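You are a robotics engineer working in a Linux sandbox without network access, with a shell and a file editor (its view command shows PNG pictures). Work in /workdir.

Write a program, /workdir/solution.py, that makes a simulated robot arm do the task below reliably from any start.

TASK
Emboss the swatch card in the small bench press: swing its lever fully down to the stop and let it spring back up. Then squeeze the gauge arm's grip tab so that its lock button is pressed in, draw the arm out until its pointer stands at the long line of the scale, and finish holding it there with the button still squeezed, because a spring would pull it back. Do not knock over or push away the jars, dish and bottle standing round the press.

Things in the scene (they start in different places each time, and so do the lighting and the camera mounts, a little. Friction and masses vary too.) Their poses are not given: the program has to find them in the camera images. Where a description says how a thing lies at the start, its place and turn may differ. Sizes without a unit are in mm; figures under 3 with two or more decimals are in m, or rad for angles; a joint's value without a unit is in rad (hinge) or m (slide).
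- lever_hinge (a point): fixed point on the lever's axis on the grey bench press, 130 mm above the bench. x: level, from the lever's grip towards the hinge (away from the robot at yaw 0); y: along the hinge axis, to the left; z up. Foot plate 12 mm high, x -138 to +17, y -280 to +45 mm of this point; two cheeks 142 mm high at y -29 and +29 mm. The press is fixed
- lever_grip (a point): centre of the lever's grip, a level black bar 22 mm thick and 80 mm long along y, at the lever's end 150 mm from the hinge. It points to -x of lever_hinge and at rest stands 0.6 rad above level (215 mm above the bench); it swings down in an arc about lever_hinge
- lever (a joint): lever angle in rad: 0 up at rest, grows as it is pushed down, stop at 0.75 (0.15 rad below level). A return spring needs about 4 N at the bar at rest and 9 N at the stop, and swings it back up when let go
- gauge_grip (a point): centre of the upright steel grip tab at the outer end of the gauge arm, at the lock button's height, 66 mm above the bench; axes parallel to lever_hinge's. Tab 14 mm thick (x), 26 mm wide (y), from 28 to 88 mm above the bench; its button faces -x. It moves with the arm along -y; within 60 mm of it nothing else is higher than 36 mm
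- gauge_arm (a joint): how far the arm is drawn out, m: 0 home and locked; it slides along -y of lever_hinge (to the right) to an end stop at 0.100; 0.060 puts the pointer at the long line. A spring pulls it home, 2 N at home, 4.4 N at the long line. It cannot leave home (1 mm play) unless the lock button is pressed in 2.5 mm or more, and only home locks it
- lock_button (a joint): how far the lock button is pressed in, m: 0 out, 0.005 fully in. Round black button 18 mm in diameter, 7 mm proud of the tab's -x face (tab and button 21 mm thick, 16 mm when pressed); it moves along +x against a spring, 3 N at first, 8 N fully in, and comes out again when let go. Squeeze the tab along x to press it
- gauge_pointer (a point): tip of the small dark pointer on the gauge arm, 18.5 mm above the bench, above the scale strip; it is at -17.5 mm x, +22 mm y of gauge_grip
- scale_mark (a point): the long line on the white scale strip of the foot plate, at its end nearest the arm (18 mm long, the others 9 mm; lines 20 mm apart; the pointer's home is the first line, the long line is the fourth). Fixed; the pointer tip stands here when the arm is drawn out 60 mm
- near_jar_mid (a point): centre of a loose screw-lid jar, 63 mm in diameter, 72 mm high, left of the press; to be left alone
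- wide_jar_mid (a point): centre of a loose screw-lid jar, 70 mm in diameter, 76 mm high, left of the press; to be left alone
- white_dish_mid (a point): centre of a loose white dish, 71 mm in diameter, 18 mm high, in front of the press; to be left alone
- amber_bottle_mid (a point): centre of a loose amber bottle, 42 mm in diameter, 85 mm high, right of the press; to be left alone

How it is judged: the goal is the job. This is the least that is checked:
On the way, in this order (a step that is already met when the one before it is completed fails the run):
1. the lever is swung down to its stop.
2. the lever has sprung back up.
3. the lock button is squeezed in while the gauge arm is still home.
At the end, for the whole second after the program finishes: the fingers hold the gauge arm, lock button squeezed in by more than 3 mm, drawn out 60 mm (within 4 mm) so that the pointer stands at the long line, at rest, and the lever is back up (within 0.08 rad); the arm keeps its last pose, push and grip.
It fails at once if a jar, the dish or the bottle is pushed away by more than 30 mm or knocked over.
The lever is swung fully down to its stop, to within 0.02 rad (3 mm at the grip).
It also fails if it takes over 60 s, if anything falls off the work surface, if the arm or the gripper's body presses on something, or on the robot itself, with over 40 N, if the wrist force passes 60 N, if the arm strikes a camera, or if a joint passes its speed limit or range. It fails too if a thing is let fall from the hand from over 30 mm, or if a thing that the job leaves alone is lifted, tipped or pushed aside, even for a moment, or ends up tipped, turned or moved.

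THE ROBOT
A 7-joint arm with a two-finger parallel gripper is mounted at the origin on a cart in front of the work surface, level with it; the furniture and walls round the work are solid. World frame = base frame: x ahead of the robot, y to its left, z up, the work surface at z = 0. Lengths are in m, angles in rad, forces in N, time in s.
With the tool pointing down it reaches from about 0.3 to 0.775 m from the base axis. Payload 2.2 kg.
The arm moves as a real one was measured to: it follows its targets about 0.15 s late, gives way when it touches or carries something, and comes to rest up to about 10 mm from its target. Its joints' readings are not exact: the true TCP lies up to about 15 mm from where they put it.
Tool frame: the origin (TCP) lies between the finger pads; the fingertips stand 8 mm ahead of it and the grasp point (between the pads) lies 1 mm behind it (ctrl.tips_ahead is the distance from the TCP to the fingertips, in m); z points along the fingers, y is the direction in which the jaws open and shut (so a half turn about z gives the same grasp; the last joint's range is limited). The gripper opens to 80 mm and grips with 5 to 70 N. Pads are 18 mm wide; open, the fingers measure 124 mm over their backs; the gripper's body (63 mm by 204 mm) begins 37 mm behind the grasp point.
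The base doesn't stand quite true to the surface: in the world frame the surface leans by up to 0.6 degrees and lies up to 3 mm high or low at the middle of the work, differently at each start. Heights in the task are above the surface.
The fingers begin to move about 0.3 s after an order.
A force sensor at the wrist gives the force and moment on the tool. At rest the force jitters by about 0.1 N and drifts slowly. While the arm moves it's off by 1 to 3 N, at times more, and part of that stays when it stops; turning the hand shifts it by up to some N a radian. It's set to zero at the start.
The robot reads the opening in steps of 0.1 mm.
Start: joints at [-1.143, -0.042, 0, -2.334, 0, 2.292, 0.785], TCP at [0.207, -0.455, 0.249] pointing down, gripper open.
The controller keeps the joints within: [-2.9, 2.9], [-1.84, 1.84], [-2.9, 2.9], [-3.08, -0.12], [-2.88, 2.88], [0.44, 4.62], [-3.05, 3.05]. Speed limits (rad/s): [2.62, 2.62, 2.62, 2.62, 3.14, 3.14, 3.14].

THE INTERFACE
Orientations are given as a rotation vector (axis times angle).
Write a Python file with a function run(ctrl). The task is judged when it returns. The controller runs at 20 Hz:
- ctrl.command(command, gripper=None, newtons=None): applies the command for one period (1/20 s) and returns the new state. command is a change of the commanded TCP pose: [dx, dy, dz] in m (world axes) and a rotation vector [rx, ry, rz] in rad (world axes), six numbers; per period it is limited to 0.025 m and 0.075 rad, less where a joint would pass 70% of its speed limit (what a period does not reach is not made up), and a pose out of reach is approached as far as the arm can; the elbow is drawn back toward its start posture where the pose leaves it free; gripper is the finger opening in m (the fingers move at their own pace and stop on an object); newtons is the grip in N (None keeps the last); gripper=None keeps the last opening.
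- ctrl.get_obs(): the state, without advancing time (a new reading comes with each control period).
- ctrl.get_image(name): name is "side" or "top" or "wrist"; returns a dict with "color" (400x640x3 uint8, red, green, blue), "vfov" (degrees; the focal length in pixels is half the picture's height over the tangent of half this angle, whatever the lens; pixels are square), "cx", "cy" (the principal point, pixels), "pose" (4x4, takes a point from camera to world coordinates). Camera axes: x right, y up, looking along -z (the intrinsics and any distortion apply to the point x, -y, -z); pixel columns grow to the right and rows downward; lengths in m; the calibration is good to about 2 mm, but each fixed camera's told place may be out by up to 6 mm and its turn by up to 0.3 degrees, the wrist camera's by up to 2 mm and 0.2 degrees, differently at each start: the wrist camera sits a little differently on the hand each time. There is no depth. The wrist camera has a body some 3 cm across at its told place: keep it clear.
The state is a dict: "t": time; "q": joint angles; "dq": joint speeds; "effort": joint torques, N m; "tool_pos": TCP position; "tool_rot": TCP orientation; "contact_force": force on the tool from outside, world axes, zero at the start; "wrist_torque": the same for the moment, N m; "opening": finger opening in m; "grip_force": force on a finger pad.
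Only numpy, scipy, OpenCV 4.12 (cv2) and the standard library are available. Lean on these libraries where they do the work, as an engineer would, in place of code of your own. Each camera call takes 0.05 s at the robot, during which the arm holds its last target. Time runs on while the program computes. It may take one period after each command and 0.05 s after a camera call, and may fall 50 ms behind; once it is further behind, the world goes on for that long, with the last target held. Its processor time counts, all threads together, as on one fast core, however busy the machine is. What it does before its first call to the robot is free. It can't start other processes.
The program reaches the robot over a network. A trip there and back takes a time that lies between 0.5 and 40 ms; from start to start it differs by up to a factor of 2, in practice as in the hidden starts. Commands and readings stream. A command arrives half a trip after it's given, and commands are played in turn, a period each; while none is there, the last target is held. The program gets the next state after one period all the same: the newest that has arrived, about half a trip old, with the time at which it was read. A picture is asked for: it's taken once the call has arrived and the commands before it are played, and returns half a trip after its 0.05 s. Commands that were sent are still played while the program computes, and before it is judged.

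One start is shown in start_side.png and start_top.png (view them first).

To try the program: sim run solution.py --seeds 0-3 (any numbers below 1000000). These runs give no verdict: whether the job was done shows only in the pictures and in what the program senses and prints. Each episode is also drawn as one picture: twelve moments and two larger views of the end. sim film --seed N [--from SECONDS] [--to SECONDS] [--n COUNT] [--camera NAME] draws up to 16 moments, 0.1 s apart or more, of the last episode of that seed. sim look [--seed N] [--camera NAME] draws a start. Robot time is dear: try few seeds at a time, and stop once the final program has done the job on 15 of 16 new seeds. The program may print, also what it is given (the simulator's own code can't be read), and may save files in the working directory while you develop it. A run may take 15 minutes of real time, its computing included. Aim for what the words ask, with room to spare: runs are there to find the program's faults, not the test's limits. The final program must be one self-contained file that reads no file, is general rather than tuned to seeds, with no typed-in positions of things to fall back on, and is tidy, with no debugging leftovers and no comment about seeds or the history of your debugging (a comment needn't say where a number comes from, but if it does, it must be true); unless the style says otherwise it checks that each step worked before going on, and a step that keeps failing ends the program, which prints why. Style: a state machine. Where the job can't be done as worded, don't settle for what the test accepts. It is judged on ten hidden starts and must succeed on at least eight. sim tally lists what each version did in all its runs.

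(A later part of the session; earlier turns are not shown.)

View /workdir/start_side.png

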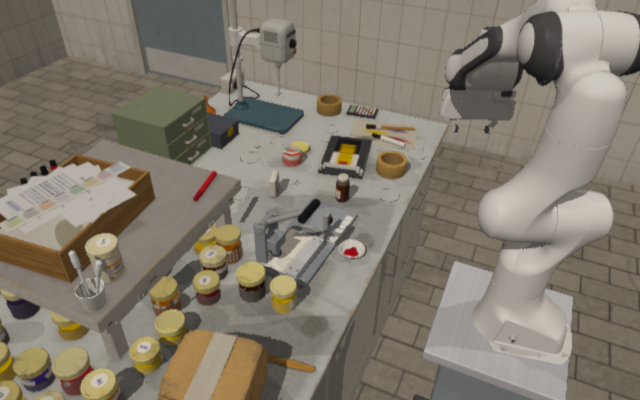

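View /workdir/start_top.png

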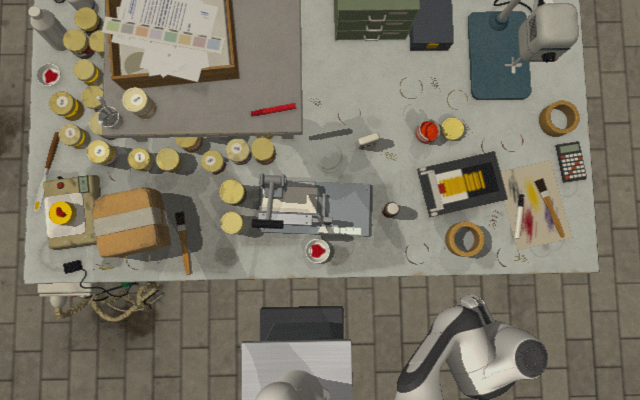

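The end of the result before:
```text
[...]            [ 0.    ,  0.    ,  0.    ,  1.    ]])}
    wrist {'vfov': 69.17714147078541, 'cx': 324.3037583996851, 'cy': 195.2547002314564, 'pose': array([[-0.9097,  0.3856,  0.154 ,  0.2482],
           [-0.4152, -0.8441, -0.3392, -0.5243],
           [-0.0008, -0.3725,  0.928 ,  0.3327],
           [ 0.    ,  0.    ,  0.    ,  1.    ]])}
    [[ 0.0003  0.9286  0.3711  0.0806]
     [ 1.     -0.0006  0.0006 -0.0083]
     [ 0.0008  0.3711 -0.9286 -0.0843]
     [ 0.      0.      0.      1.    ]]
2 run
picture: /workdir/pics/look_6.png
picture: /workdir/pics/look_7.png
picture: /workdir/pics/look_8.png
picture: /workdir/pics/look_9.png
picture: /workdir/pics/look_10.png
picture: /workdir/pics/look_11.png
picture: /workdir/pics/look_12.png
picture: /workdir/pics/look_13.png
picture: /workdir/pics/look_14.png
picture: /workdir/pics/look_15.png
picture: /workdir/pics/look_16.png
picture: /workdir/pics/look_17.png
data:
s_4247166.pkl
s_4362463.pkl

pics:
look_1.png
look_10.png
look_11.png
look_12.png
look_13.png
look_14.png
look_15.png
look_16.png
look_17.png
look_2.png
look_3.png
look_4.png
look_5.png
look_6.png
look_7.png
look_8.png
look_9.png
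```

```bash
cd /workdir; python3 -c "
import cv2,numpy as np
ims=[cv2.resize(cv2.imread(f'pics/look_{i}.png')[110:300,180:440],None,fx=2,fy=2,interpolation=cv2.INTER_CUBIC) for i in range(6,18)]
cv2.imwrite('z.png',np.vstack([np.hstack(ims[i:i+3]) for i in range(0,12,3)]))"
```

View /workdir/z.png

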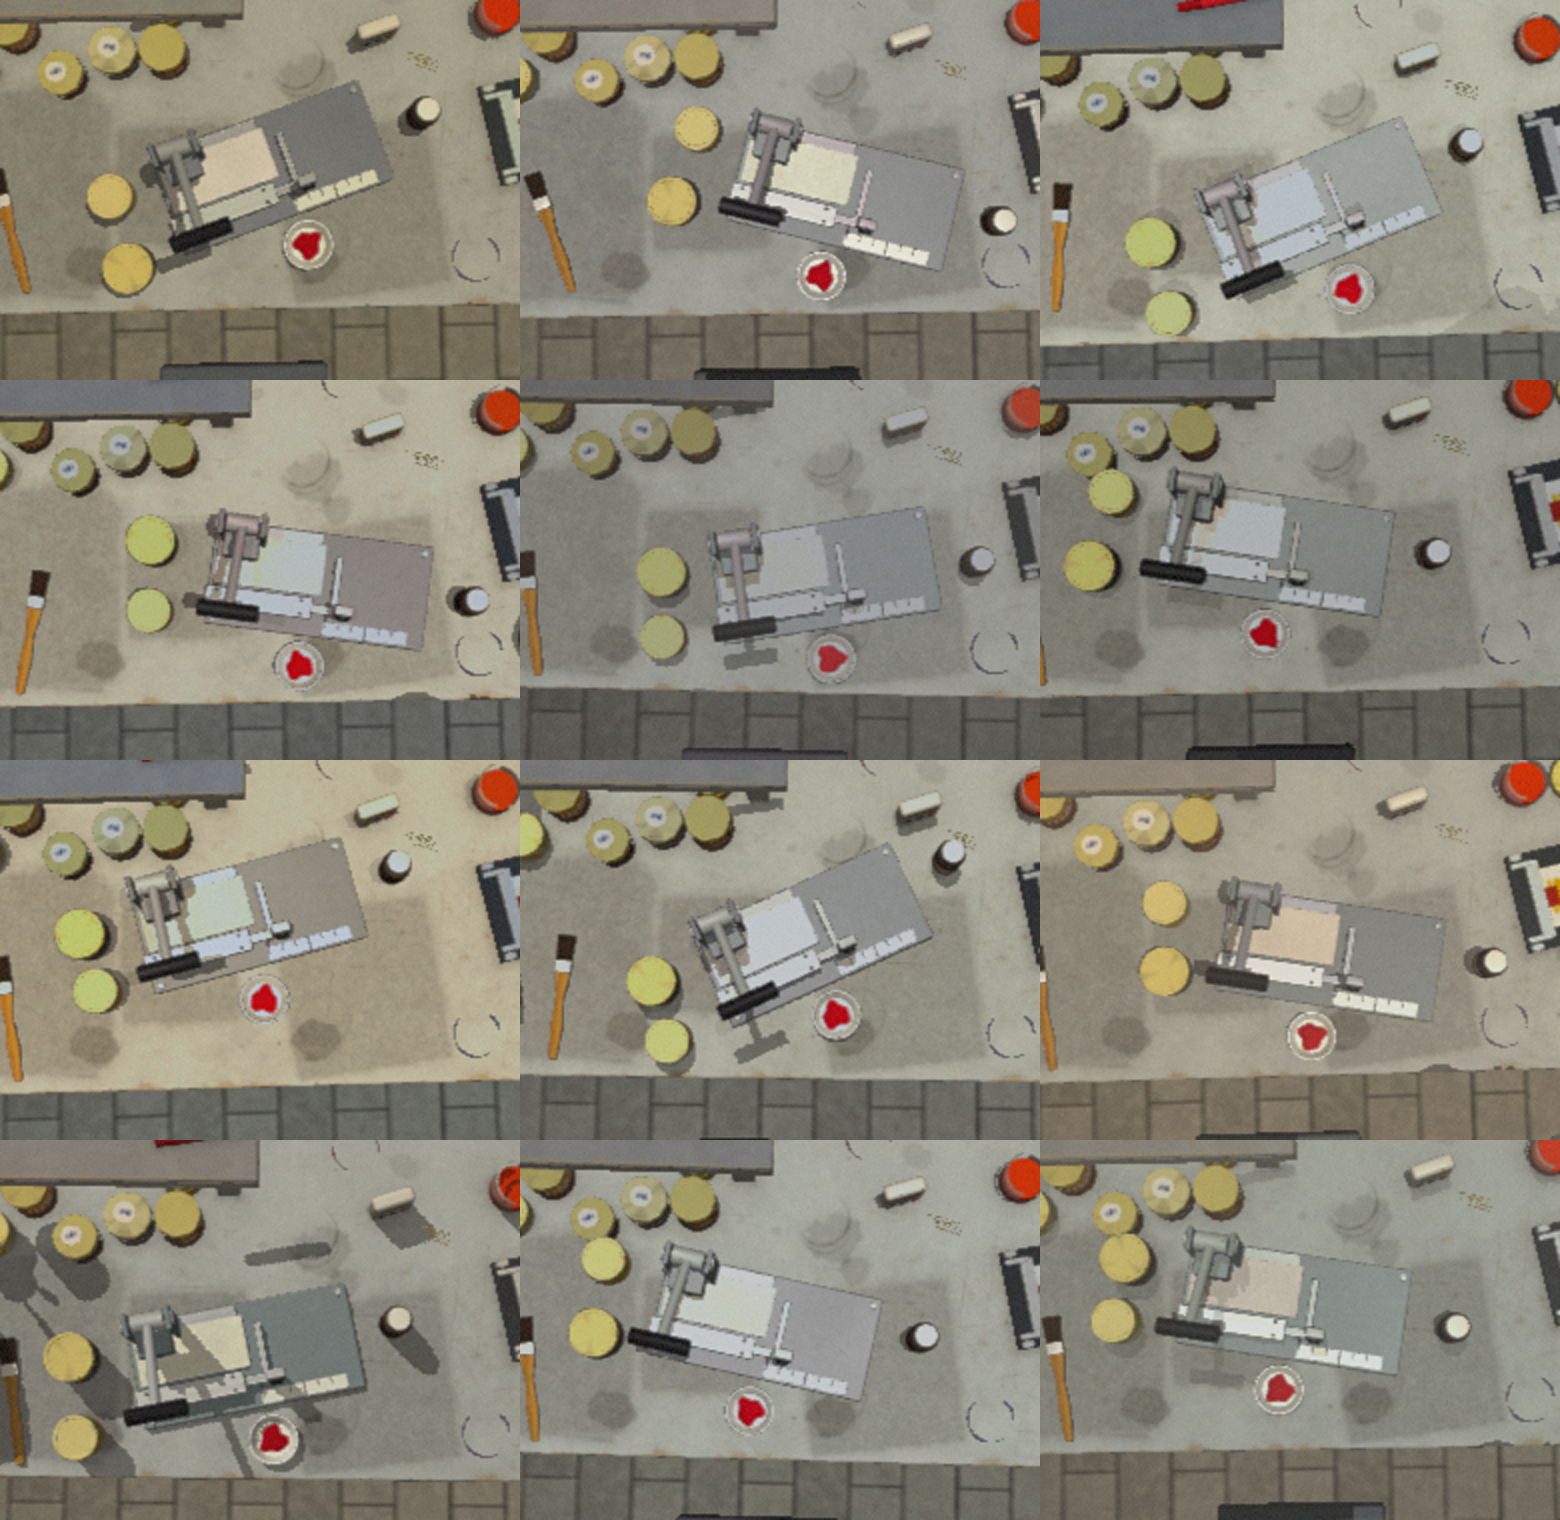

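```bash
cd /workdir; cat > base.py <<'E'
import cv2
import numpy as np
from scipy.spatial.transform import Rotation

class View:
    def __init__(self, shot):
        self.color = shot["color"]
        self.grey = cv2.cvtColor(self.color, cv2.COLOR_RGB2GRAY).astype(np.float32)
        self.focal = self.grey.shape[0] / 2 / np.tan(np.radians(shot["vfov"]) / 2)
        self.centre = np.array([shot["cx"], shot["cy"]])
        pose = np.asarray(shot["pose"])
        self.axes = pose[:3, :3] * [1, -1, -1]
        self.place = pose[:3, 3]
    def project(self, points):
        local = (points - self.place) @ self.axes
        return self.focal * local[..., :2] / local[..., 2:] + self.centre
    def sample(self, points, img=None):
        return cv2.remap(self.grey if img is None else img, self.project(points).astype(np.float32), None, cv2.INTER_LINEAR, borderMode=cv2.BORDER_REPLICATE)

def find_bar(top, side):
    cell=0.002
    xs,ys=np.arange(0.25,0.8,cell),np.arange(-0.4,0.4,cell)
    grid=np.stack(np.meshgrid(xs,ys,[0.215],indexing='ij'),-1)[:,:,0]
    a=np.log(top.sample(grid)+25); b=np.log(side.sample(grid)+25)
    u,v=np.mgrid[-28:29,-28:29]*cell
    best=[]
    for yaw in np.radians(np.arange(-60,61,3)):
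        x=np.abs(u*np.cos(yaw)+v*np.sin(yaw)); y=np.abs(-u*np.sin(yaw)+v*np.cos(yaw))
        box=lambda hx,hy:np.clip((hx-x)/cell+.5,0,1)*np.clip((hy-y)/cell+.5,0,1)
        core=box(.010,.039); ring=box(.019,.048)-box(.012,.041)
        k=(ring/ring.sum()-core/core.sum()).astype(np.float32)
        sa=cv2.filter2D(a,-1,k); sb=cv2.dilate(cv2.filter2D(b,-1,k),np.ones((19,19)))
        s=np.where(sb>0.3,sa,0)
        i=np.unravel_index(s.argmax(),s.shape)
        best.append((s[i],sb[i],yaw,grid[i]))
    return max(best,key=lambda r:r[0])

def down(heading):
    return Rotation.from_euler('xz',[np.pi,heading])

class Arm:
    def __init__(s,ctrl):
        s.ctrl=ctrl; s.obs=ctrl.get_obs(); s.target=s.obs['tool_pos'].copy(); s.rot=Rotation.from_rotvec(s.obs['tool_rot']); s.log=[]
    def step(s,p=None,r=None,**k):
        p=s.target if p is None else p; r=s.rot if r is None else r
        s.obs=s.ctrl.command(np.r_[p-s.target,(r*s.rot.inv()).as_rotvec()],**k); s.target=p.copy(); s.rot=r
        s.log.append(dict(s.obs,target=p.copy(),trot=r.as_rotvec()))
    def wait(s,t,**k):
        for _ in range(int(round(t*20))): s.step(**k)
    def move(s,p,r=None,v=0.25):
        r=s.rot if r is None else r
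        p0,r0=s.target,s.rot; w=(r*r0.inv()).as_rotvec()
        n=int(np.ceil(20*max(1.57*np.linalg.norm(p-p0)/v,1.57*np.linalg.norm(w)/0.9,0.3)))
        for i in range(1,n+1):
            a=(1-np.cos(np.pi*i/n))/2
            s.step(p0+a*(p-p0),Rotation.from_rotvec(a*w)*r0)
E
python3 -c "
from base import *
import pickle,glob,time
for f in glob.glob('data/s_*'):
    d=pickle.load(open(f,'rb'));t=time.process_time();print(find_bar(View(d['top']),View(d['side'])),time.process_time()-t)
"
cat base.py > probe1.py; cat >> probe1.py <<'E'
import pickle
def run(ctrl):
    np.set_printoptions(precision=4,suppress=True)
    A=Arm(ctrl); d={n:ctrl.get_image(n) for n in('top','side')}
    s,sb,yaw,bar=find_bar(View(d['top']),View(d['side'])); print(s,sb,yaw,bar)
    Rz=Rotation.from_euler('z',yaw); o=bar-Rz.apply([-.1238,0,.215]); P=lambda *p:o+Rz.apply(p)
    d['w']=[];d['o']=o;d['yaw']=yaw
    A.move(A.target+[0,0,.06])
    for p in [(-.1,-.04,.30),(-.124,0,.26),(-.1,-.14,.26),(-.1,-.14,.19),(-.1,-.14,.13)]:
        A.move(P(*p),down(yaw-np.pi/2)); A.wait(.7)
        print(A.obs['t'],A.obs['tool_pos']-A.target,(Rotation.from_rotvec(A.obs['tool_rot'])*A.rot.inv()).as_rotvec(),A.obs['q'],A.obs['contact_force'])
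        d['w'].append((ctrl.get_image('wrist'),A.obs))
    d['log']=A.log
    name='data/p_%d.pkl'%(abs(d['top']['pose'][0,3])*1e7);print(name)
    pickle.dump(d,open(name,'wb'))
E
```

```text
(np.float32(0.952903), np.float32(0.9805809), np.float64(-0.20943951023931956), array([0.504, 0.01 , 0.215])) 0.6276147809999999
(np.float32(0.87130153), np.float32(0.93853617), np.float64(0.3141592653589793), array([0.436, 0.032, 0.215])) 0.7647752510000001
```

```bash
cd /workdir; sim run probe1.py --seeds 0-1;  sim run probe1.py --seeds 11; python3 -c "
import pickle,glob,cv2,numpy as np
cols=[np.vstack([w[0]['color'][...,::-1] for w in pickle.load(open(f,'rb'))['w']]) for f in sorted(glob.glob('data/p_*'))]
cv2.imwrite('z.png',np.hstack(cols))"
```

View /workdir/z.png

```text
seed 0: ran (11.65 s, 0.45 s of it while the program computed)
  peaks (forces smoothed over 0.04 s; joint_speed as a share of its limit): {'wrist_N': 2.31, 'joint_speed': 0.25}
  printed:
    0.952903 0.9805809 -0.20943951023931956 [0.504 0.01  0.215]
    5.0 [-0.0042  0.0009 -0.0003] [0.0125 0.0001 0.0069] [-0.4301 -0.0684  0.3573 -2.218   0.0435  2.1524  2.4612] [ 0.354 -0.196 -0.003]
    6.175 [-0.0027  0.001  -0.0025] [0.0165 0.0239 0.0034] [-0.2656 -0.0415  0.2817 -2.3021  0.0361  2.2382  2.5553] [ 0.3912 -0.0465  0.0533]
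    7.8583 [-0.0053  0.0019  0.    ] [ 0.0135  0.0108 -0.0211] [-0.3114 -0.0243  0.0505 -2.2785  0.0149  2.2403  2.3166] [ 0.6291 -0.2765 -0.0059]
    9.0833 [-0.0005  0.0015 -0.004 ] [ 0.0156  0.015  -0.0166] [-0.3064  0.1157  0.0477 -2.3198  0.0088  2.417   2.3166] [ 0.2397 -0.2592  0.038 ]
    10.2667 [-0.0011  0.0017 -0.0032] [ 0.0153  0.0124 -0.0157] [-0.2958  0.2389  0.0366 -2.3414  0.0056  2.5643  2.3166] [ 0.2849 -0.1523 -0.0466]
    data/p_4247166.pkl
seed 1: ran (11.62 s, 0.44 s of it while the program computed)
  peaks (forces smoothed over 0.04 s; joint_speed as a share of its limit): {'wrist_N': 2.28, 'joint_speed': 0.19}
  printed:
    0.87130153 0.93853617 0.3141592653589793 [0.436 0.032 0.215]
    5.025 [-0.0056  0.0002 -0.    ] [0.0097 0.0101 0.0064] [-0.3611 -0.2215  0.3496 -2.3736  0.1015  2.1523  1.9595] [-0.1352 -0.0772 -0.0144]
    6.1917 [ 0.0007  0.0007 -0.0027] [0.013  0.0283 0.0067] [-0.1987 -0.2294  0.2664 -2.504   0.096   2.2526  2.034 ] [-0.0357  0.3209 -0.2587]
    7.8583 [-0.0016  0.0012 -0.0019] [ 0.0096 -0.0042 -0.0205] [-0.2344 -0.0318  0.0483 -2.2971  0.0153  2.2677  1.8667] [-0.0741 -0.0943 -0.0528]
    9.0833 [-0.0006  0.0013 -0.004 ] [ 0.0137  0.0152 -0.0167] [-0.2312  0.1031  0.0463 -2.3371  0.0092  2.4228  1.8667] [-0.1211  0.0231 -0.1   ]
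    10.25 [-0.0013  0.0014 -0.0031] [ 0.0138  0.0127 -0.0158] [-0.2211  0.228   0.0358 -2.3586  0.0059  2.5715  1.8667] [ 0.0116 -0.12   -0.0335]
    data/p_4362463.pkl
seed 0 drawn, picture: /workdir/pics/film_4_0.png
seed 1 drawn, picture: /workdir/pics/film_4_1.png
2 run
seed 11: ran (11.86 s, 0.42 s of it while the program computed)
  peaks (forces smoothed over 0.04 s; joint_speed as a share of its limit): {'wrist_N': 2.35, 'joint_speed': 0.21}
  printed:
    0.92119956 0.46255207 0.20943951023931956 [0.414 0.09  0.215]
    5.2083 [-0.006  -0.0007  0.0001] [0.0075 0.0153 0.0058] [-0.2723 -0.2953  0.3792 -2.4384  0.139   2.1439  2.1555] [-0.204   0.0514  0.1487]
    6.3833 [-0.0016  0.     -0.0019] [0.0094 0.0266 0.0055] [-0.087  -0.2846  0.2959 -2.5535  0.1242  2.2524  2.2581] [-0.3903  0.0024  0.0792]
    8.0667 [-0.0038  0.0009 -0.0012] [ 0.0105  0.0084 -0.0209] [-0.1303 -0.1541  0.0385 -2.4329  0.0205  2.2696  2.0621] [-0.1965 -0.1515  0.2031]
    9.2917 [-0.0011  0.0007 -0.004 ] [ 0.0106  0.0183 -0.0172] [-0.129  -0.0057  0.0385 -2.48    0.0147  2.4551  2.0621] [-0.1339 -0.1339  0.1065]
    10.4667 [-0.0018  0.0011 -0.0031] [ 0.0111  0.0156 -0.015 ] [-0.1245  0.1325  0.0342 -2.5027  0.0104  2.6187  2.0621] [ 0.1468 -0.0707  0.2972]
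    data/p_3961416.pkl
seed 11 drawn, picture: /workdir/pics/film_5_11.png
1 run
```

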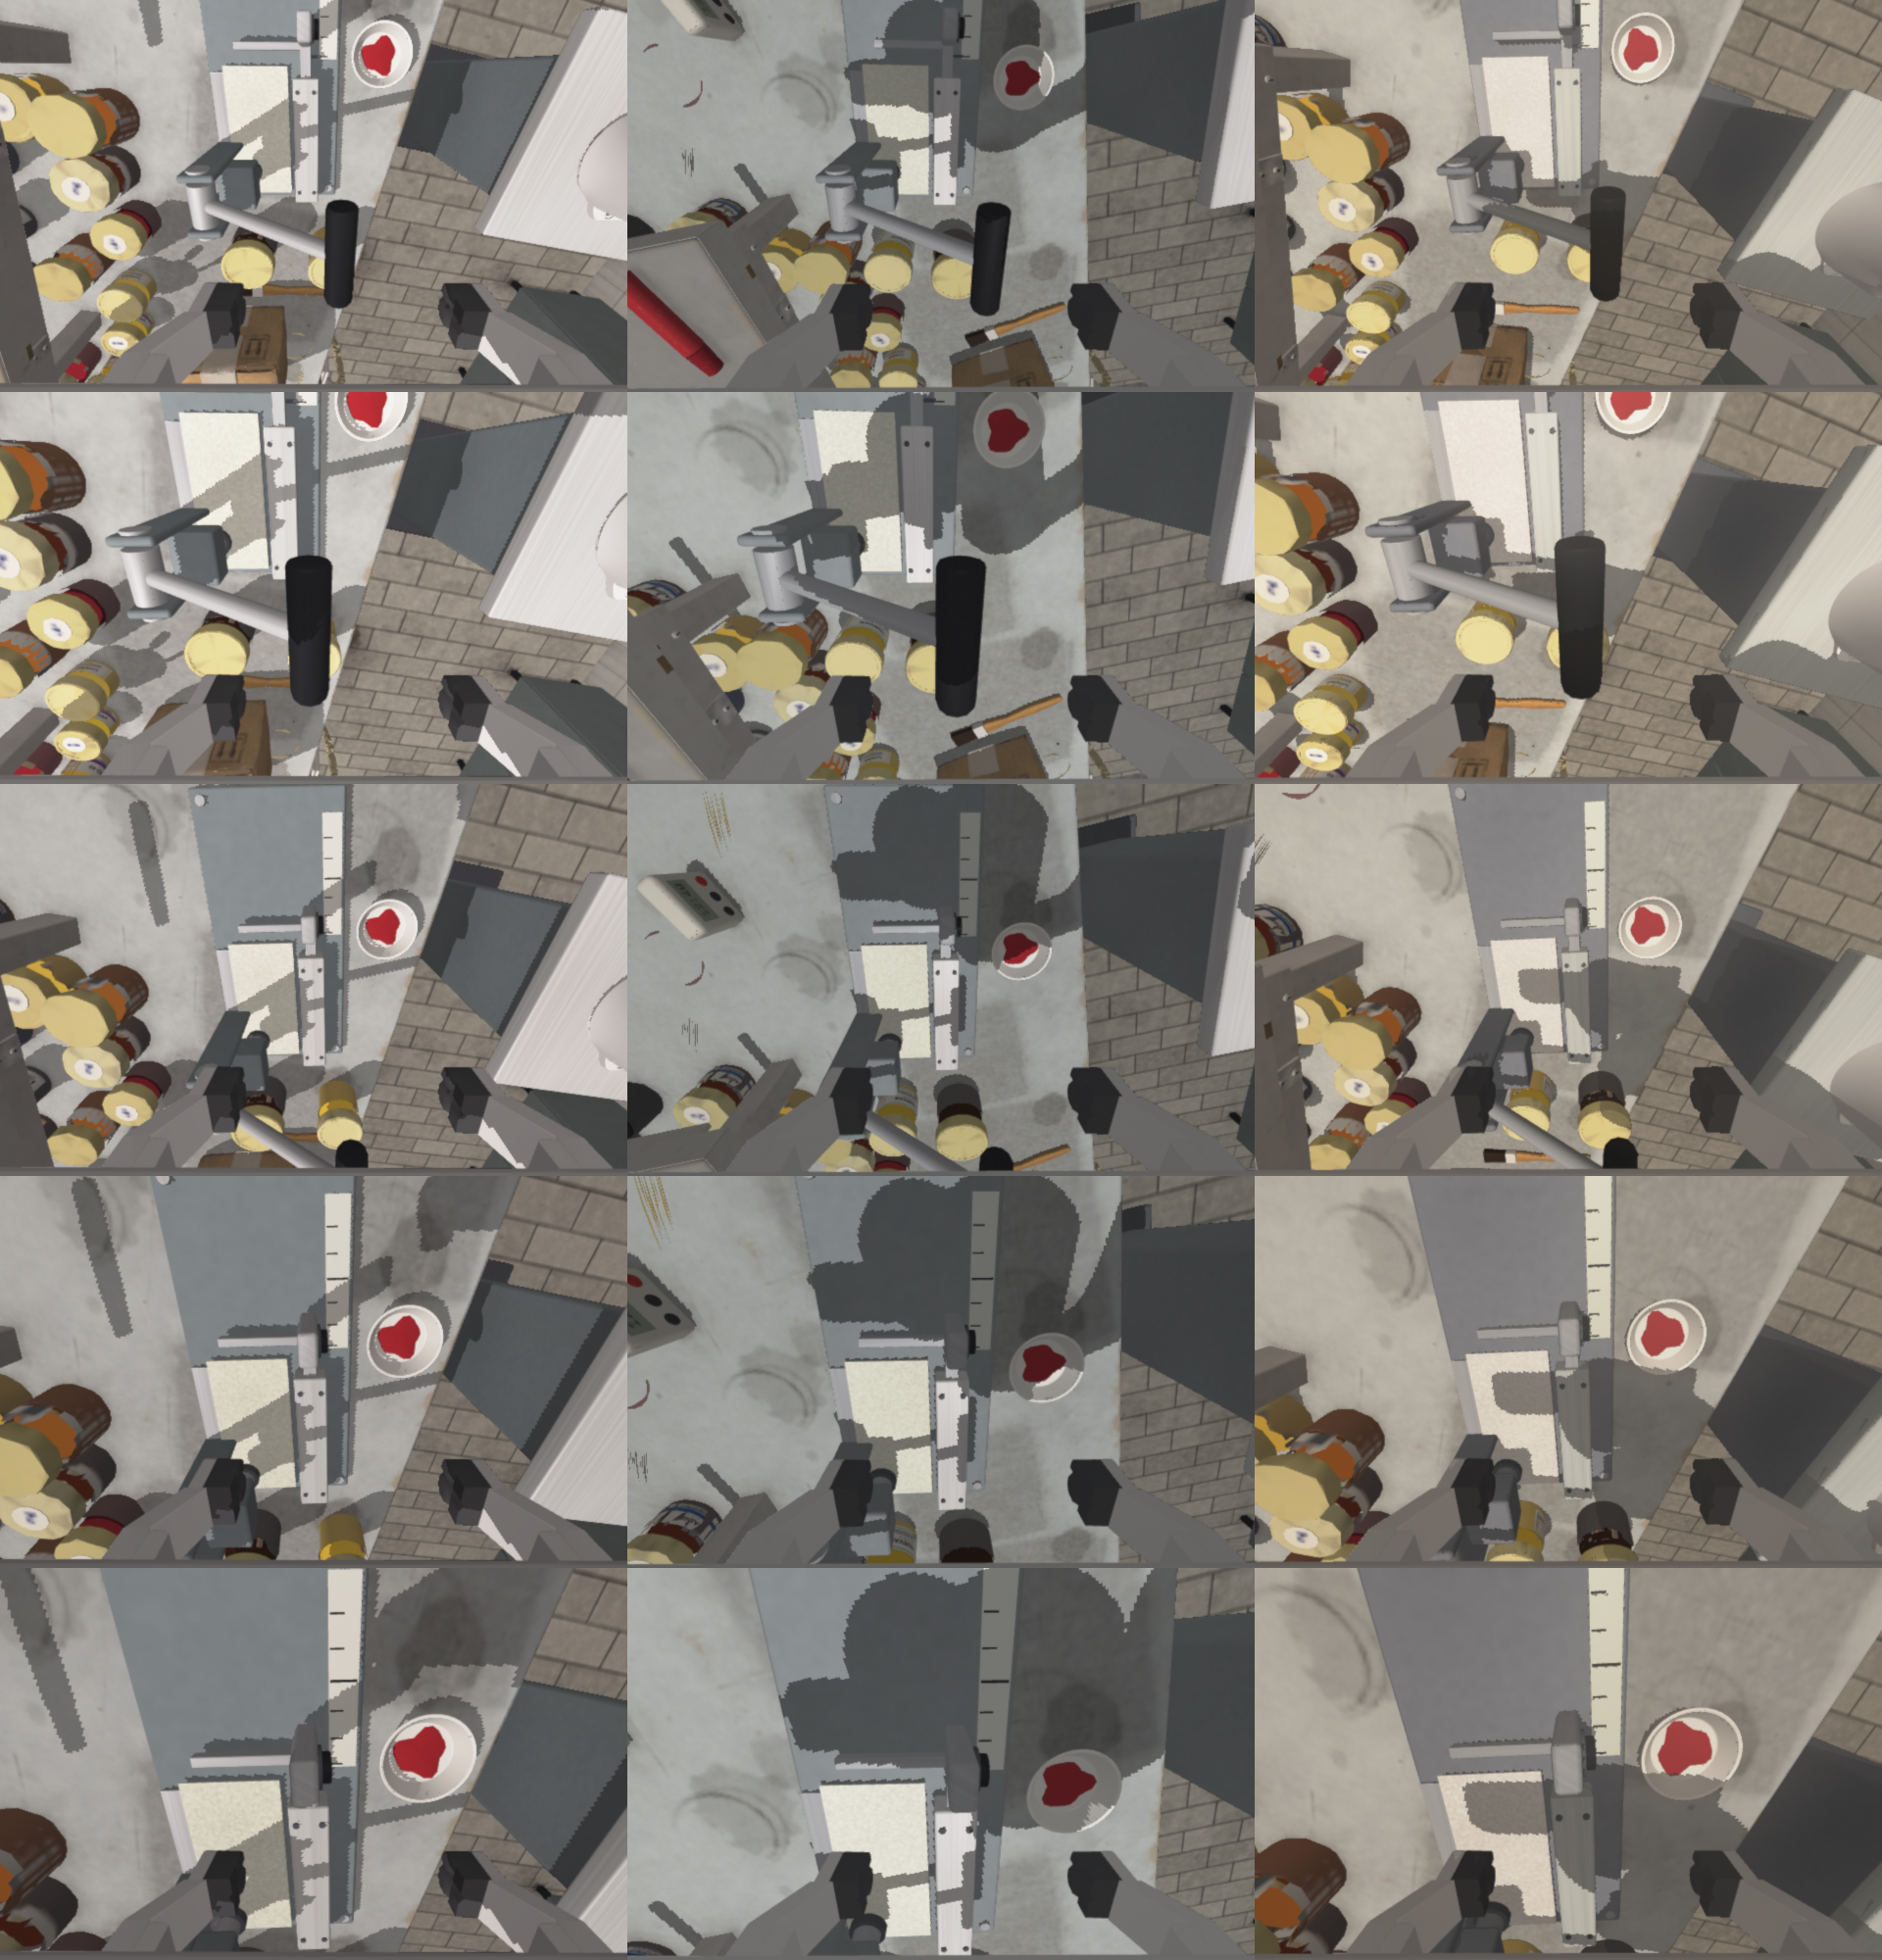

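```bash
cd /workdir; cat > rect.py <<'E'
from base import *
import pickle,glob
rows=[]
for f in sorted(glob.glob('data/p_*')):
    d=pickle.load(open(f,'rb'));Rz=Rotation.from_euler('z',d['yaw']).as_matrix()
    g=np.stack(np.meshgrid(np.arange(-.07,-.16,-.00025),np.arange(-.08,-.29,-.00025),[.0125],indexing='ij'),-1)[:,:,0]@Rz.T+d['o']
    rows.append(np.hstack([View(d['w'][k][0]).sample(g,d['w'][k][0]['color'])[...,::-1] for k in(3,4)]))
cv2.imwrite('z.png',np.vstack(rows))
cv2.imwrite('z2.png',np.hstack([cv2.resize(pickle.load(open(f,'rb'))['w'][4][0]['color'][20:290,270:400,::-1],None,fx=4,fy=4,interpolation=cv2.INTER_CUBIC) for f in sorted(glob.glob('data/p_*'))]))
E
python3 rect.py
```

View /workdir/z.png

View /workdir/z2.png

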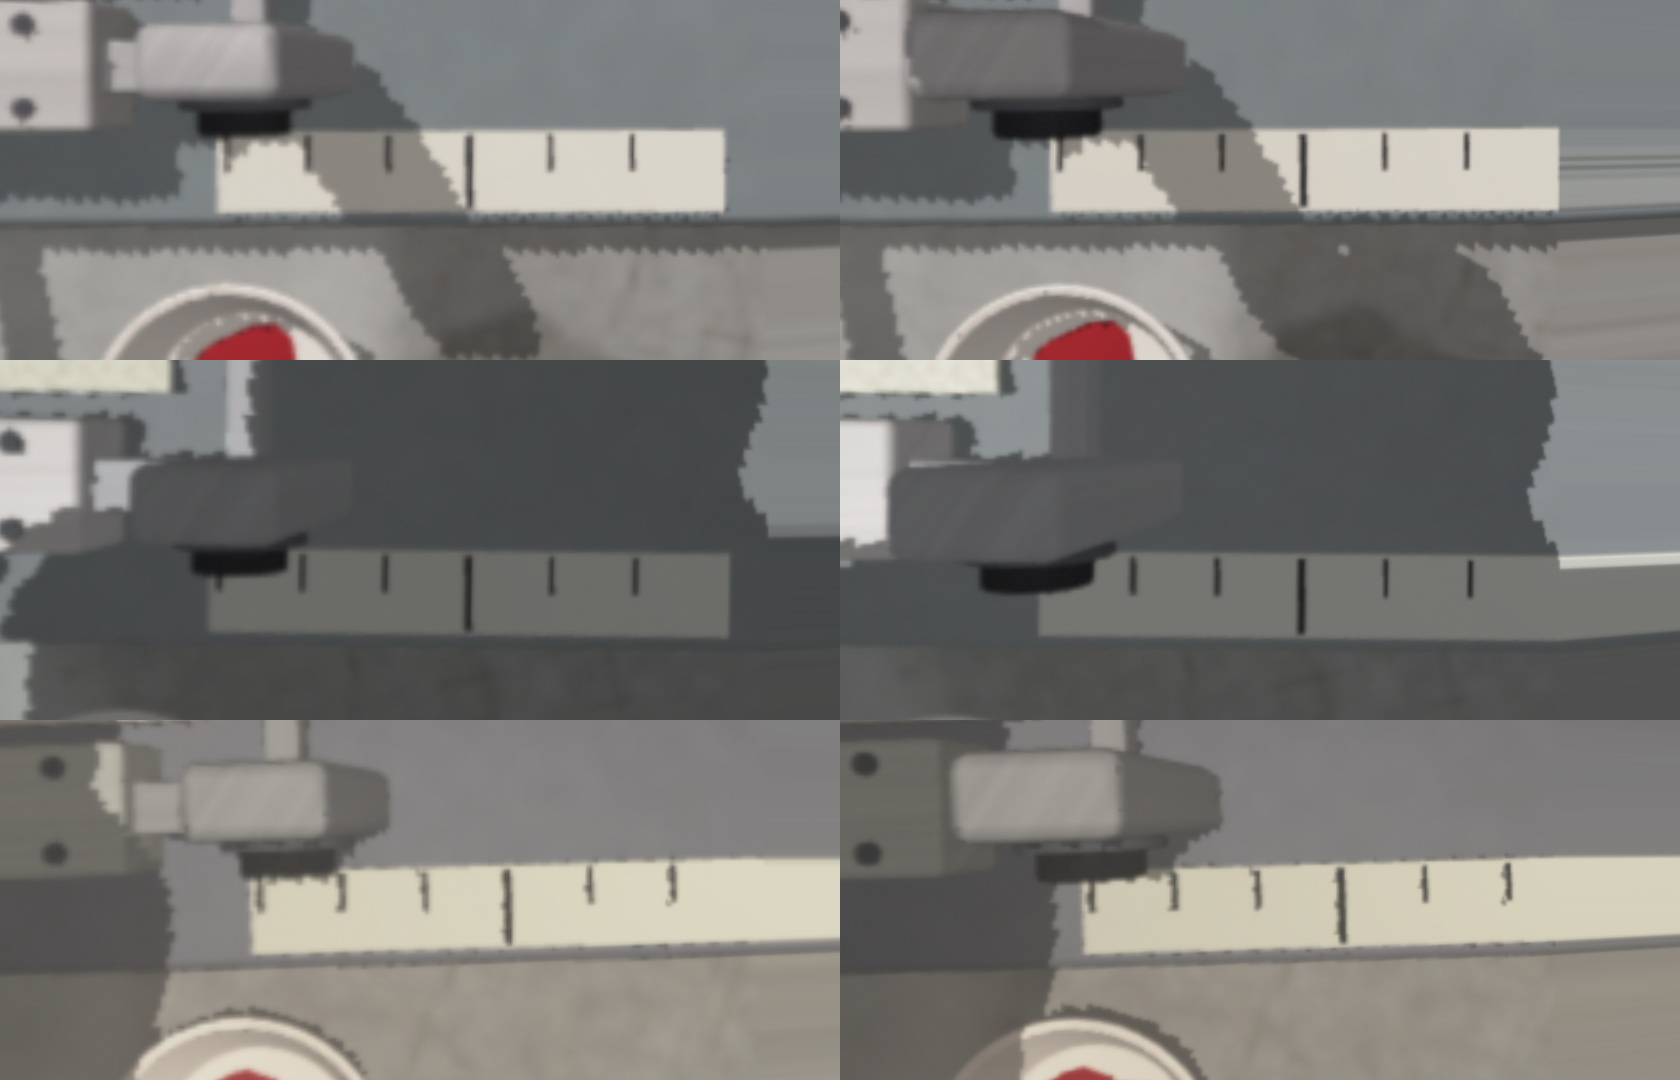

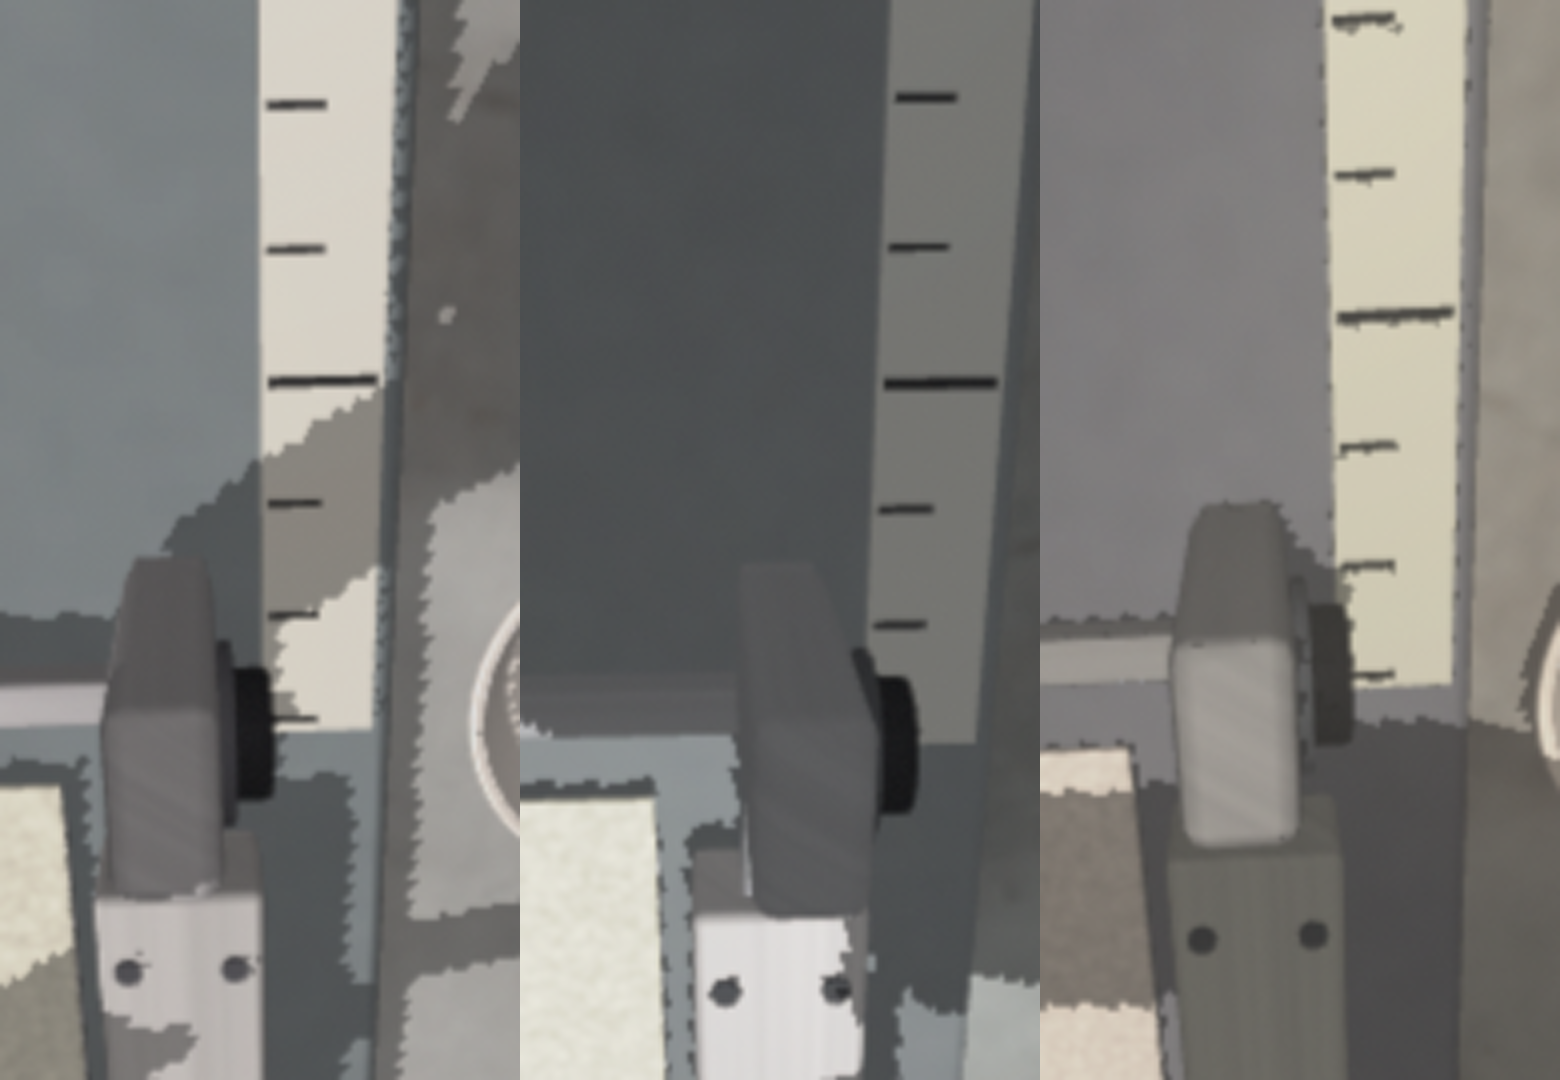

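```bash
cd /workdir; cat > solution.py <<'E'
"""Emboss the card in the bench press, then draw the gauge arm out to the long line.

The fixed cameras find the lever's black bar roughly. The wrist camera then locates the bar
and the scale in the frame of the arm's own readings, so that their error largely cancels.
Lengths are in m, angles in rad, forces in N. "Press axes" are those of lever_hinge.
"""
from dataclasses import dataclass

import cv2
import numpy as np
from scipy.optimize import minimize
from scipy.spatial.transform import Rotation

PERIOD = 0.05
TIME_LIMIT = 56.0
MAX_TRIES = 3

# The lever.
LEVER_LENGTH = 0.150
LEVER_REST = 0.6
LEVER_STOP = 0.75
BAR_HEIGHT = 0.215
BAR_RADIUS = 0.011
BAR_HALF_LENGTH = 0.040

# The gauge. Offsets are in press axes.
SCALE_HEIGHT = 0.0125
POINTER_HEIGHT = 0.0185
BUTTON_HEIGHT = 0.066
DRAW = 0.060
SCALE_LINES = [(0.06, 0.009), (0.04, 0.009), (0.02, 0.009),      # y from scale_mark, length
               (0.0, 0.018), (-0.02, 0.009), (-0.04, 0.009)]
TAB_FROM_MARK = np.array([0.0175, DRAW - 0.022, BUTTON_HEIGHT - SCALE_HEIGHT])
SQUEEZED_WIDTH = 0.016

# The hand.
OPEN = 0.080
PUSH_OPENING = 0.006
TAB_OPENING = 0.050
GRIP_FORCE = 35.0
STOP_FORCE = 20.0
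BUMP_FORCE = 12.0
GAUGE_TILT = 0.14          # lets the wrist camera see the pointer under the finger


class StepFailed(Exception):
    """A step's check did not hold."""


def require(condition, reason):
    if not condition:
        raise StepFailed(reason)


# ---------------------------------------------------------------- geometry

@dataclass
class Frame:
    """A point on the press, with the press axes."""
    origin: np.ndarray
    yaw: float

    @property
    def axes(self):
        c, s = np.cos(self.yaw), np.sin(self.yaw)
        return np.array([[c, -s, 0], [s, c, 0], [0, 0, 1]])

    def world(self, local):
        return np.asarray(local) @ self.axes.T + self.origin

    def local(self, world):
        return (world - self.origin) @ self.axes

    def moved(self, x=0.0, y=0.0, z=0.0, turn=0.0):
        return Frame(self.world([x, y, z]), self.yaw + turn)

    def hand(self, tilt=0.0):
        """Tool down, jaws along x, camera on the -y side; tilt leans the hand to that side."""
        return Rotation.from_euler("xyz", [np.pi, tilt, self.yaw - np.pi / 2])


def grid(*ticks):
    """All combinations of x, y and z values, as an array of points."""
    return np.stack(np.meshgrid(*ticks, indexing="ij"), axis=-1).squeeze()


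def bar_travel(angle):
    """Where the bar is at this lever angle, from its place at rest."""
    rise = LEVER_REST - angle
    return LEVER_LENGTH * np.array([np.cos(LEVER_REST) - np.cos(rise), 0,
                                    np.sin(rise) - np.sin(LEVER_REST)])


def lever_angle(height):
    """The lever angle at which the bar is this far above its place at rest."""
    return LEVER_REST - np.arcsin(np.clip(np.sin(LEVER_REST) + height / LEVER_LENGTH, -1, 1))


# ---------------------------------------------------------------- vision

class View:
    """A calibrated picture, kept as log brightness so that contrasts survive shadows."""

    def __init__(self, shot):
        grey = cv2.cvtColor(shot["color"], cv2.COLOR_RGB2GRAY)
        pose = np.asarray(shot["pose"])
        self.brightness = np.log(grey.astype(np.float32) + 20)
        self.focal = grey.shape[0] / 2 / np.tan(np.radians(shot["vfov"]) / 2)
        self.centre = np.array([shot["cx"], shot["cy"]])
        self.axes = pose[:3, :3] * [1, -1, -1]
        self.place = pose[:3, 3]

    def project(self, points):
        seen = (points - self.place) @ self.axes
        return self.focal * seen[..., :2] / seen[..., 2:] + self.centre

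    def at_pixels(self, pixels):
        return cv2.remap(self.brightness, pixels.astype(np.float32), None, cv2.INTER_LINEAR,
                         borderMode=cv2.BORDER_REPLICATE)

    def at_points(self, points):
        return self.at_pixels(self.project(points))


def soft_box(x, y, half_x, half_y, blur):
    """1 inside a centred rectangle and 0 outside, with edges `blur` wide."""
    return (np.clip((half_x - np.abs(x)) / blur + 0.5, 0, 1)
            * np.clip((half_y - np.abs(y)) / blur + 0.5, 0, 1)).astype(np.float32)


def refine(frame, score):
    """The frame near this one with the best score, and that score."""
    steps = np.array([0.001, 0.001, 0.002, 0.015])
    fit = minimize(lambda p: -score(frame.moved(*(p * steps))), np.zeros(4), method="Nelder-Mead",
                   options={"initial_simplex": np.vstack([np.zeros(4), np.eye(4)]),
                            "xatol": 0.03, "fatol": 1e-3, "maxfev": 250})
    return frame.moved(*(fit.x * steps)), -fit.fun


def spot_bar(top, side):
    """Search the arm's reach for a dark bar that both fixed cameras see at the bar's height."""
    cell = 0.0025
    plane = grid(np.arange(0.25, 0.8, cell), np.arange(-0.4, 0.4, cell), BAR_HEIGHT)
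    from_top, from_side = top.at_points(plane), side.at_points(plane)
    span = np.arange(-22, 23) * cell
    found = []
    for yaw in np.radians(np.arange(-60, 61, 4)):
        x, y, _ = np.moveaxis(Frame(np.zeros(3), yaw).local(grid(span, span, 0)), -1, 0)
        core, inner, outer = (soft_box(x, y, BAR_RADIUS + m, BAR_HALF_LENGTH + m, cell)
                              for m in (-0.001, 0.001, 0.008))
        kernel = (outer - inner) / (outer - inner).sum() - core / core.sum()
        support = cv2.dilate(cv2.filter2D(from_side, -1, kernel), np.ones((15, 15)))
        score = cv2.filter2D(from_top, -1, kernel) * np.clip(support / 0.5, 0, 1)
        best = np.unravel_index(score.argmax(), score.shape)
        found.append((Frame(plane[best], yaw), score[best]))
    return max(found, key=lambda candidate: candidate[1])


def bar_outline(view, bar):
    """Points of the bar (press axes) on its outline in the picture, and their outward normals."""
    turn = np.linspace(0, 2 * np.pi, 32, endpoint=False)
    rims = np.array([[BAR_RADIUS * np.cos(a), y, BAR_RADIUS * np.sin(a)]
                     for y in (-BAR_HALF_LENGTH, BAR_HALF_LENGTH) for a in turn])
    pixels = view.project(bar.world(rims))
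    hull = cv2.convexHull(pixels.astype(np.float32), returnPoints=False).ravel()
    points, normals = [], []
    for a, b in zip(hull, np.roll(hull, -1)):
        du, dv = pixels[b] - pixels[a]
        length = np.hypot(du, dv)
        count = int(np.ceil(length / 6))
        for share in (np.arange(count) + 0.5) / count:
            points.append(rims[a] + share * (rims[b] - rims[a]))
            normals.append([dv / length, -du / length])
    return np.array(points), np.array(normals)


def fit_bar(view, guess):
    """Fit the bar's outline to a wrist picture. The score is 1 for a strong edge all round."""
    def contrast(outlines, reach):
        pixels = view.project(outlines)
        step = view.at_pixels(pixels + reach * normals) - view.at_pixels(pixels - reach * normals)
        return np.tanh(step).mean(axis=1)

    points, normals = bar_outline(view, guess)
    shifts = grid(np.linspace(-0.03, 0.03, 31), np.linspace(-0.03, 0.03, 16),
                  np.linspace(-0.024, 0.024, 9)).reshape(-1, 3)
    bar = guess.moved(*shifts[contrast(guess.world(points + shifts[:, None]), 4).argmax()])
    for reach in (3, 1):
        points, normals = bar_outline(view, bar)
        bar, score = refine(bar, lambda frame: contrast(frame.world(points[None]), reach)[0])
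    return bar, score


def dark_lines(view, plane, cell):
    """Thin dark lines along x on a plane of world points `cell` apart."""
    width = int(0.0025 / cell) * 2 + 1
    return cv2.morphologyEx(view.at_points(plane), cv2.MORPH_BLACKHAT, np.ones((1, width)))


def fit_scale(view, plate):
    """Find scale_mark on the foot plate, whose frame is under the hinge. Scores a correlation."""
    cell = 0.0005
    strip = grid(np.arange(-0.021, 0.003, cell), np.arange(-0.05, 0.05, cell), 0)
    pattern = sum(soft_box(strip[..., 0] + length / 2, strip[..., 1] - y, length / 2, 0.0007, 0.001)
                  for y, length in SCALE_LINES)
    area = grid(np.arange(-0.17, -0.05, cell), np.arange(-0.30, -0.08, cell), 0)

    def match(frame, points):
        return cv2.matchTemplate(dark_lines(view, frame.world(points), cell), pattern,
                                 cv2.TM_CCOEFF_NORMED)

    found = []
    for z in np.linspace(-0.016, 0.016, 9):
        level = plate.moved(z=z)
        scores = match(level, area)
        best = np.unravel_index(scores.argmax(), scores.shape)
        found.append((level.moved(*(area[best] - strip[0, 0])), scores[best]))
    mark, _ = max(found, key=lambda candidate: candidate[1])
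    return refine(mark, lambda frame: match(frame, strip)[0, 0])


# ---------------------------------------------------------------- motion

class Arm:
    """Sends the TCP to a goal pose, trimming the command to cancel the arm's sag."""

    def __init__(self, ctrl):
        self.ctrl = ctrl
        self.obs = ctrl.get_obs()
        self.goal = self.sent = self.position
        self.goal_rot = self.sent_rot = self.rotation
        self.trim = np.zeros(3)
        self.trim_rot = np.zeros(3)

    @property
    def position(self):
        return np.array(self.obs["tool_pos"])

    @property
    def rotation(self):
        return Rotation.from_rotvec(self.obs["tool_rot"])

    @property
    def force(self):
        return np.array(self.obs["contact_force"])

    def step(self, **gripper):
        target = self.goal + self.trim
        target_rot = Rotation.from_rotvec(self.trim_rot) * self.goal_rot
        change = np.r_[target - self.sent, (target_rot * self.sent_rot.inv()).as_rotvec()]
        self.obs = self.ctrl.command(change, **gripper)
        self.sent, self.sent_rot = target, target_rot

    def wait(self, seconds):
        for _ in range(round(seconds / PERIOD)):
            self.step()

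    def jaws(self, opening):
        self.step(gripper=opening, newtons=GRIP_FORCE)

    def move(self, goal, rot=None, speed=0.25, max_force=BUMP_FORCE):
        """Go smoothly along a straight line; stop if the force changes by over max_force."""
        start, start_rot, start_force = self.goal, self.goal_rot, self.force
        turn = np.zeros(3) if rot is None else (rot * start_rot.inv()).as_rotvec()
        seconds = np.pi / 2 * max(np.linalg.norm(goal - start) / speed, np.linalg.norm(turn), 0.2)
        for phase in np.linspace(0, np.pi, int(seconds / PERIOD) + 2)[1:]:
            share = (1 - np.cos(phase)) / 2
            self.goal = start + share * (goal - start)
            self.goal_rot = Rotation.from_rotvec(share * turn) * start_rot
            self.step()
            require(np.linalg.norm(self.force - start_force) < max_force, "the hand met an obstacle")

    def settle(self, tolerance=0.0008, seconds=1.5):
        """In free air, trim the command until the readings agree with the goal."""
        self.wait(0.25)
        for _ in range(round(seconds / PERIOD)):
            error = self.goal - self.position
            error_rot = (self.goal_rot * self.rotation.inv()).as_rotvec()
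            if np.linalg.norm(error) < tolerance and np.linalg.norm(error_rot) < 0.008:
                break
            self.trim = np.clip(self.trim + 0.15 * error, -0.015, 0.015)
            self.trim_rot = np.clip(self.trim_rot + 0.15 * error_rot, -0.05, 0.05)
            self.step()

    def look(self):
        self.wait(0.4)
        return View(self.ctrl.get_image("wrist"))
E
cat > t1.py <<'E'
from solution import *
import pickle,glob,time
np.set_printoptions(precision=4,suppress=True)
for f in sorted(glob.glob('data/p_*')):
    d=pickle.load(open(f,'rb'))
    g,s=spot_bar(View(d['top']),View(d['side']));print(g,s)
    for k in(0,1):
        t=time.process_time();b,s=fit_bar(View(d['w'][k][0]),g);print(' bar',b,s,time.process_time()-t)
    plate=b.moved(x=.15*np.cos(.6),z=SCALE_HEIGHT-BAR_HEIGHT)
    for k in(2,3,4):
        t=time.process_time();m,s=fit_scale(View(d['w'][k][0]),plate);print(' sc',m,s,plate.local(m.origin),time.process_time()-t)
E
python3 t1.py
```

```text
Frame(origin=array([0.415, 0.09 , 0.215]), yaw=np.float64(0.20943951023931956)) 0.9188406
 bar Frame(origin=array([0.4217, 0.0949, 0.2063]), yaw=np.float64(0.20795366624700518)) 0.6932910680770874 0.054744879999999885
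 bar Frame(origin=array([0.4238, 0.094 , 0.2106]), yaw=np.float64(0.2099726380725908)) 0.6655566096305847 0.054999553000000034
 sc Frame(origin=array([ 0.4751, -0.101 ,  0.017 ]), yaw=np.float64(0.20530027471517379)) 0.8575524687767029 [-0.1143 -0.2014  0.009 ] 0.15432697800000006
 sc Frame(origin=array([ 0.4751, -0.099 ,  0.0157]), yaw=np.float64(0.2105017327631046)) 0.9060230851173401 [-0.1139 -0.1995  0.0077] 0.172906966
 sc Frame(origin=array([ 0.4751, -0.0976,  0.0155]), yaw=np.float64(0.2094891889773807)) 0.9157620072364807 [-0.1135 -0.198   0.0075] 0.17873401599999994
Frame(origin=array([0.5025, 0.01  , 0.215 ]), yaw=np.float64(-0.20943951023931956)) 0.9960335
 bar Frame(origin=array([0.501 , 0.0106, 0.2158]), yaw=np.float64(-0.2240344102177054)) 0.7147744297981262 0.041087727000000296
 bar Frame(origin=array([0.502 , 0.0095, 0.2196]), yaw=np.float64(-0.22373172833601881)) 0.7097617387771606 0.045012527999999996
 sc Frame(origin=array([ 0.4685, -0.1868,  0.0231]), yaw=np.float64(-0.220472085873633)) 0.9087134599685669 [-0.1129 -0.1988  0.006 ] 0.15486892699999988
 sc Frame(origin=array([ 0.4686, -0.1849,  0.0225]), yaw=np.float64(-0.22102345099165016)) 0.9448931813240051 [-0.1132 -0.197   0.0054] 0.1947737410000001
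 sc Frame(origin=array([ 0.4685, -0.1834,  0.0221]), yaw=np.float64(-0.21667288556679995)) 0.9391695261001587 [-0.1137 -0.1956  0.005 ] 0.1646488709999998
Frame(origin=array([0.435 , 0.0325, 0.215 ]), yaw=np.float64(0.3490658503988659)) 0.91076183
 bar Frame(origin=array([0.4414, 0.0244, 0.2133]), yaw=np.float64(0.3363341558439632)) 0.4969926178455353 0.040738245000000006
 bar Frame(origin=array([0.4432, 0.0243, 0.2165]), yaw=np.float64(0.3408647349097003)) 0.5294348001480103 0.05170387200000004
 sc Frame(origin=array([ 0.5161, -0.1615,  0.0217]), yaw=np.float64(0.3438078701906356)) 0.8918255567550659 [-0.1173 -0.1994  0.0077] 0.15025239599999995
 sc Frame(origin=array([ 0.5161, -0.1597,  0.0208]), yaw=np.float64(0.3490545203007176)) 0.9228567481040955 [-0.1166 -0.1978  0.0068] 0.14958103900000008
 sc Frame(origin=array([ 0.5162, -0.1582,  0.0208]), yaw=np.float64(0.3462600737064638)) 0.9424170851707458 [-0.116  -0.1965  0.0068] 0.15059295699999975
```

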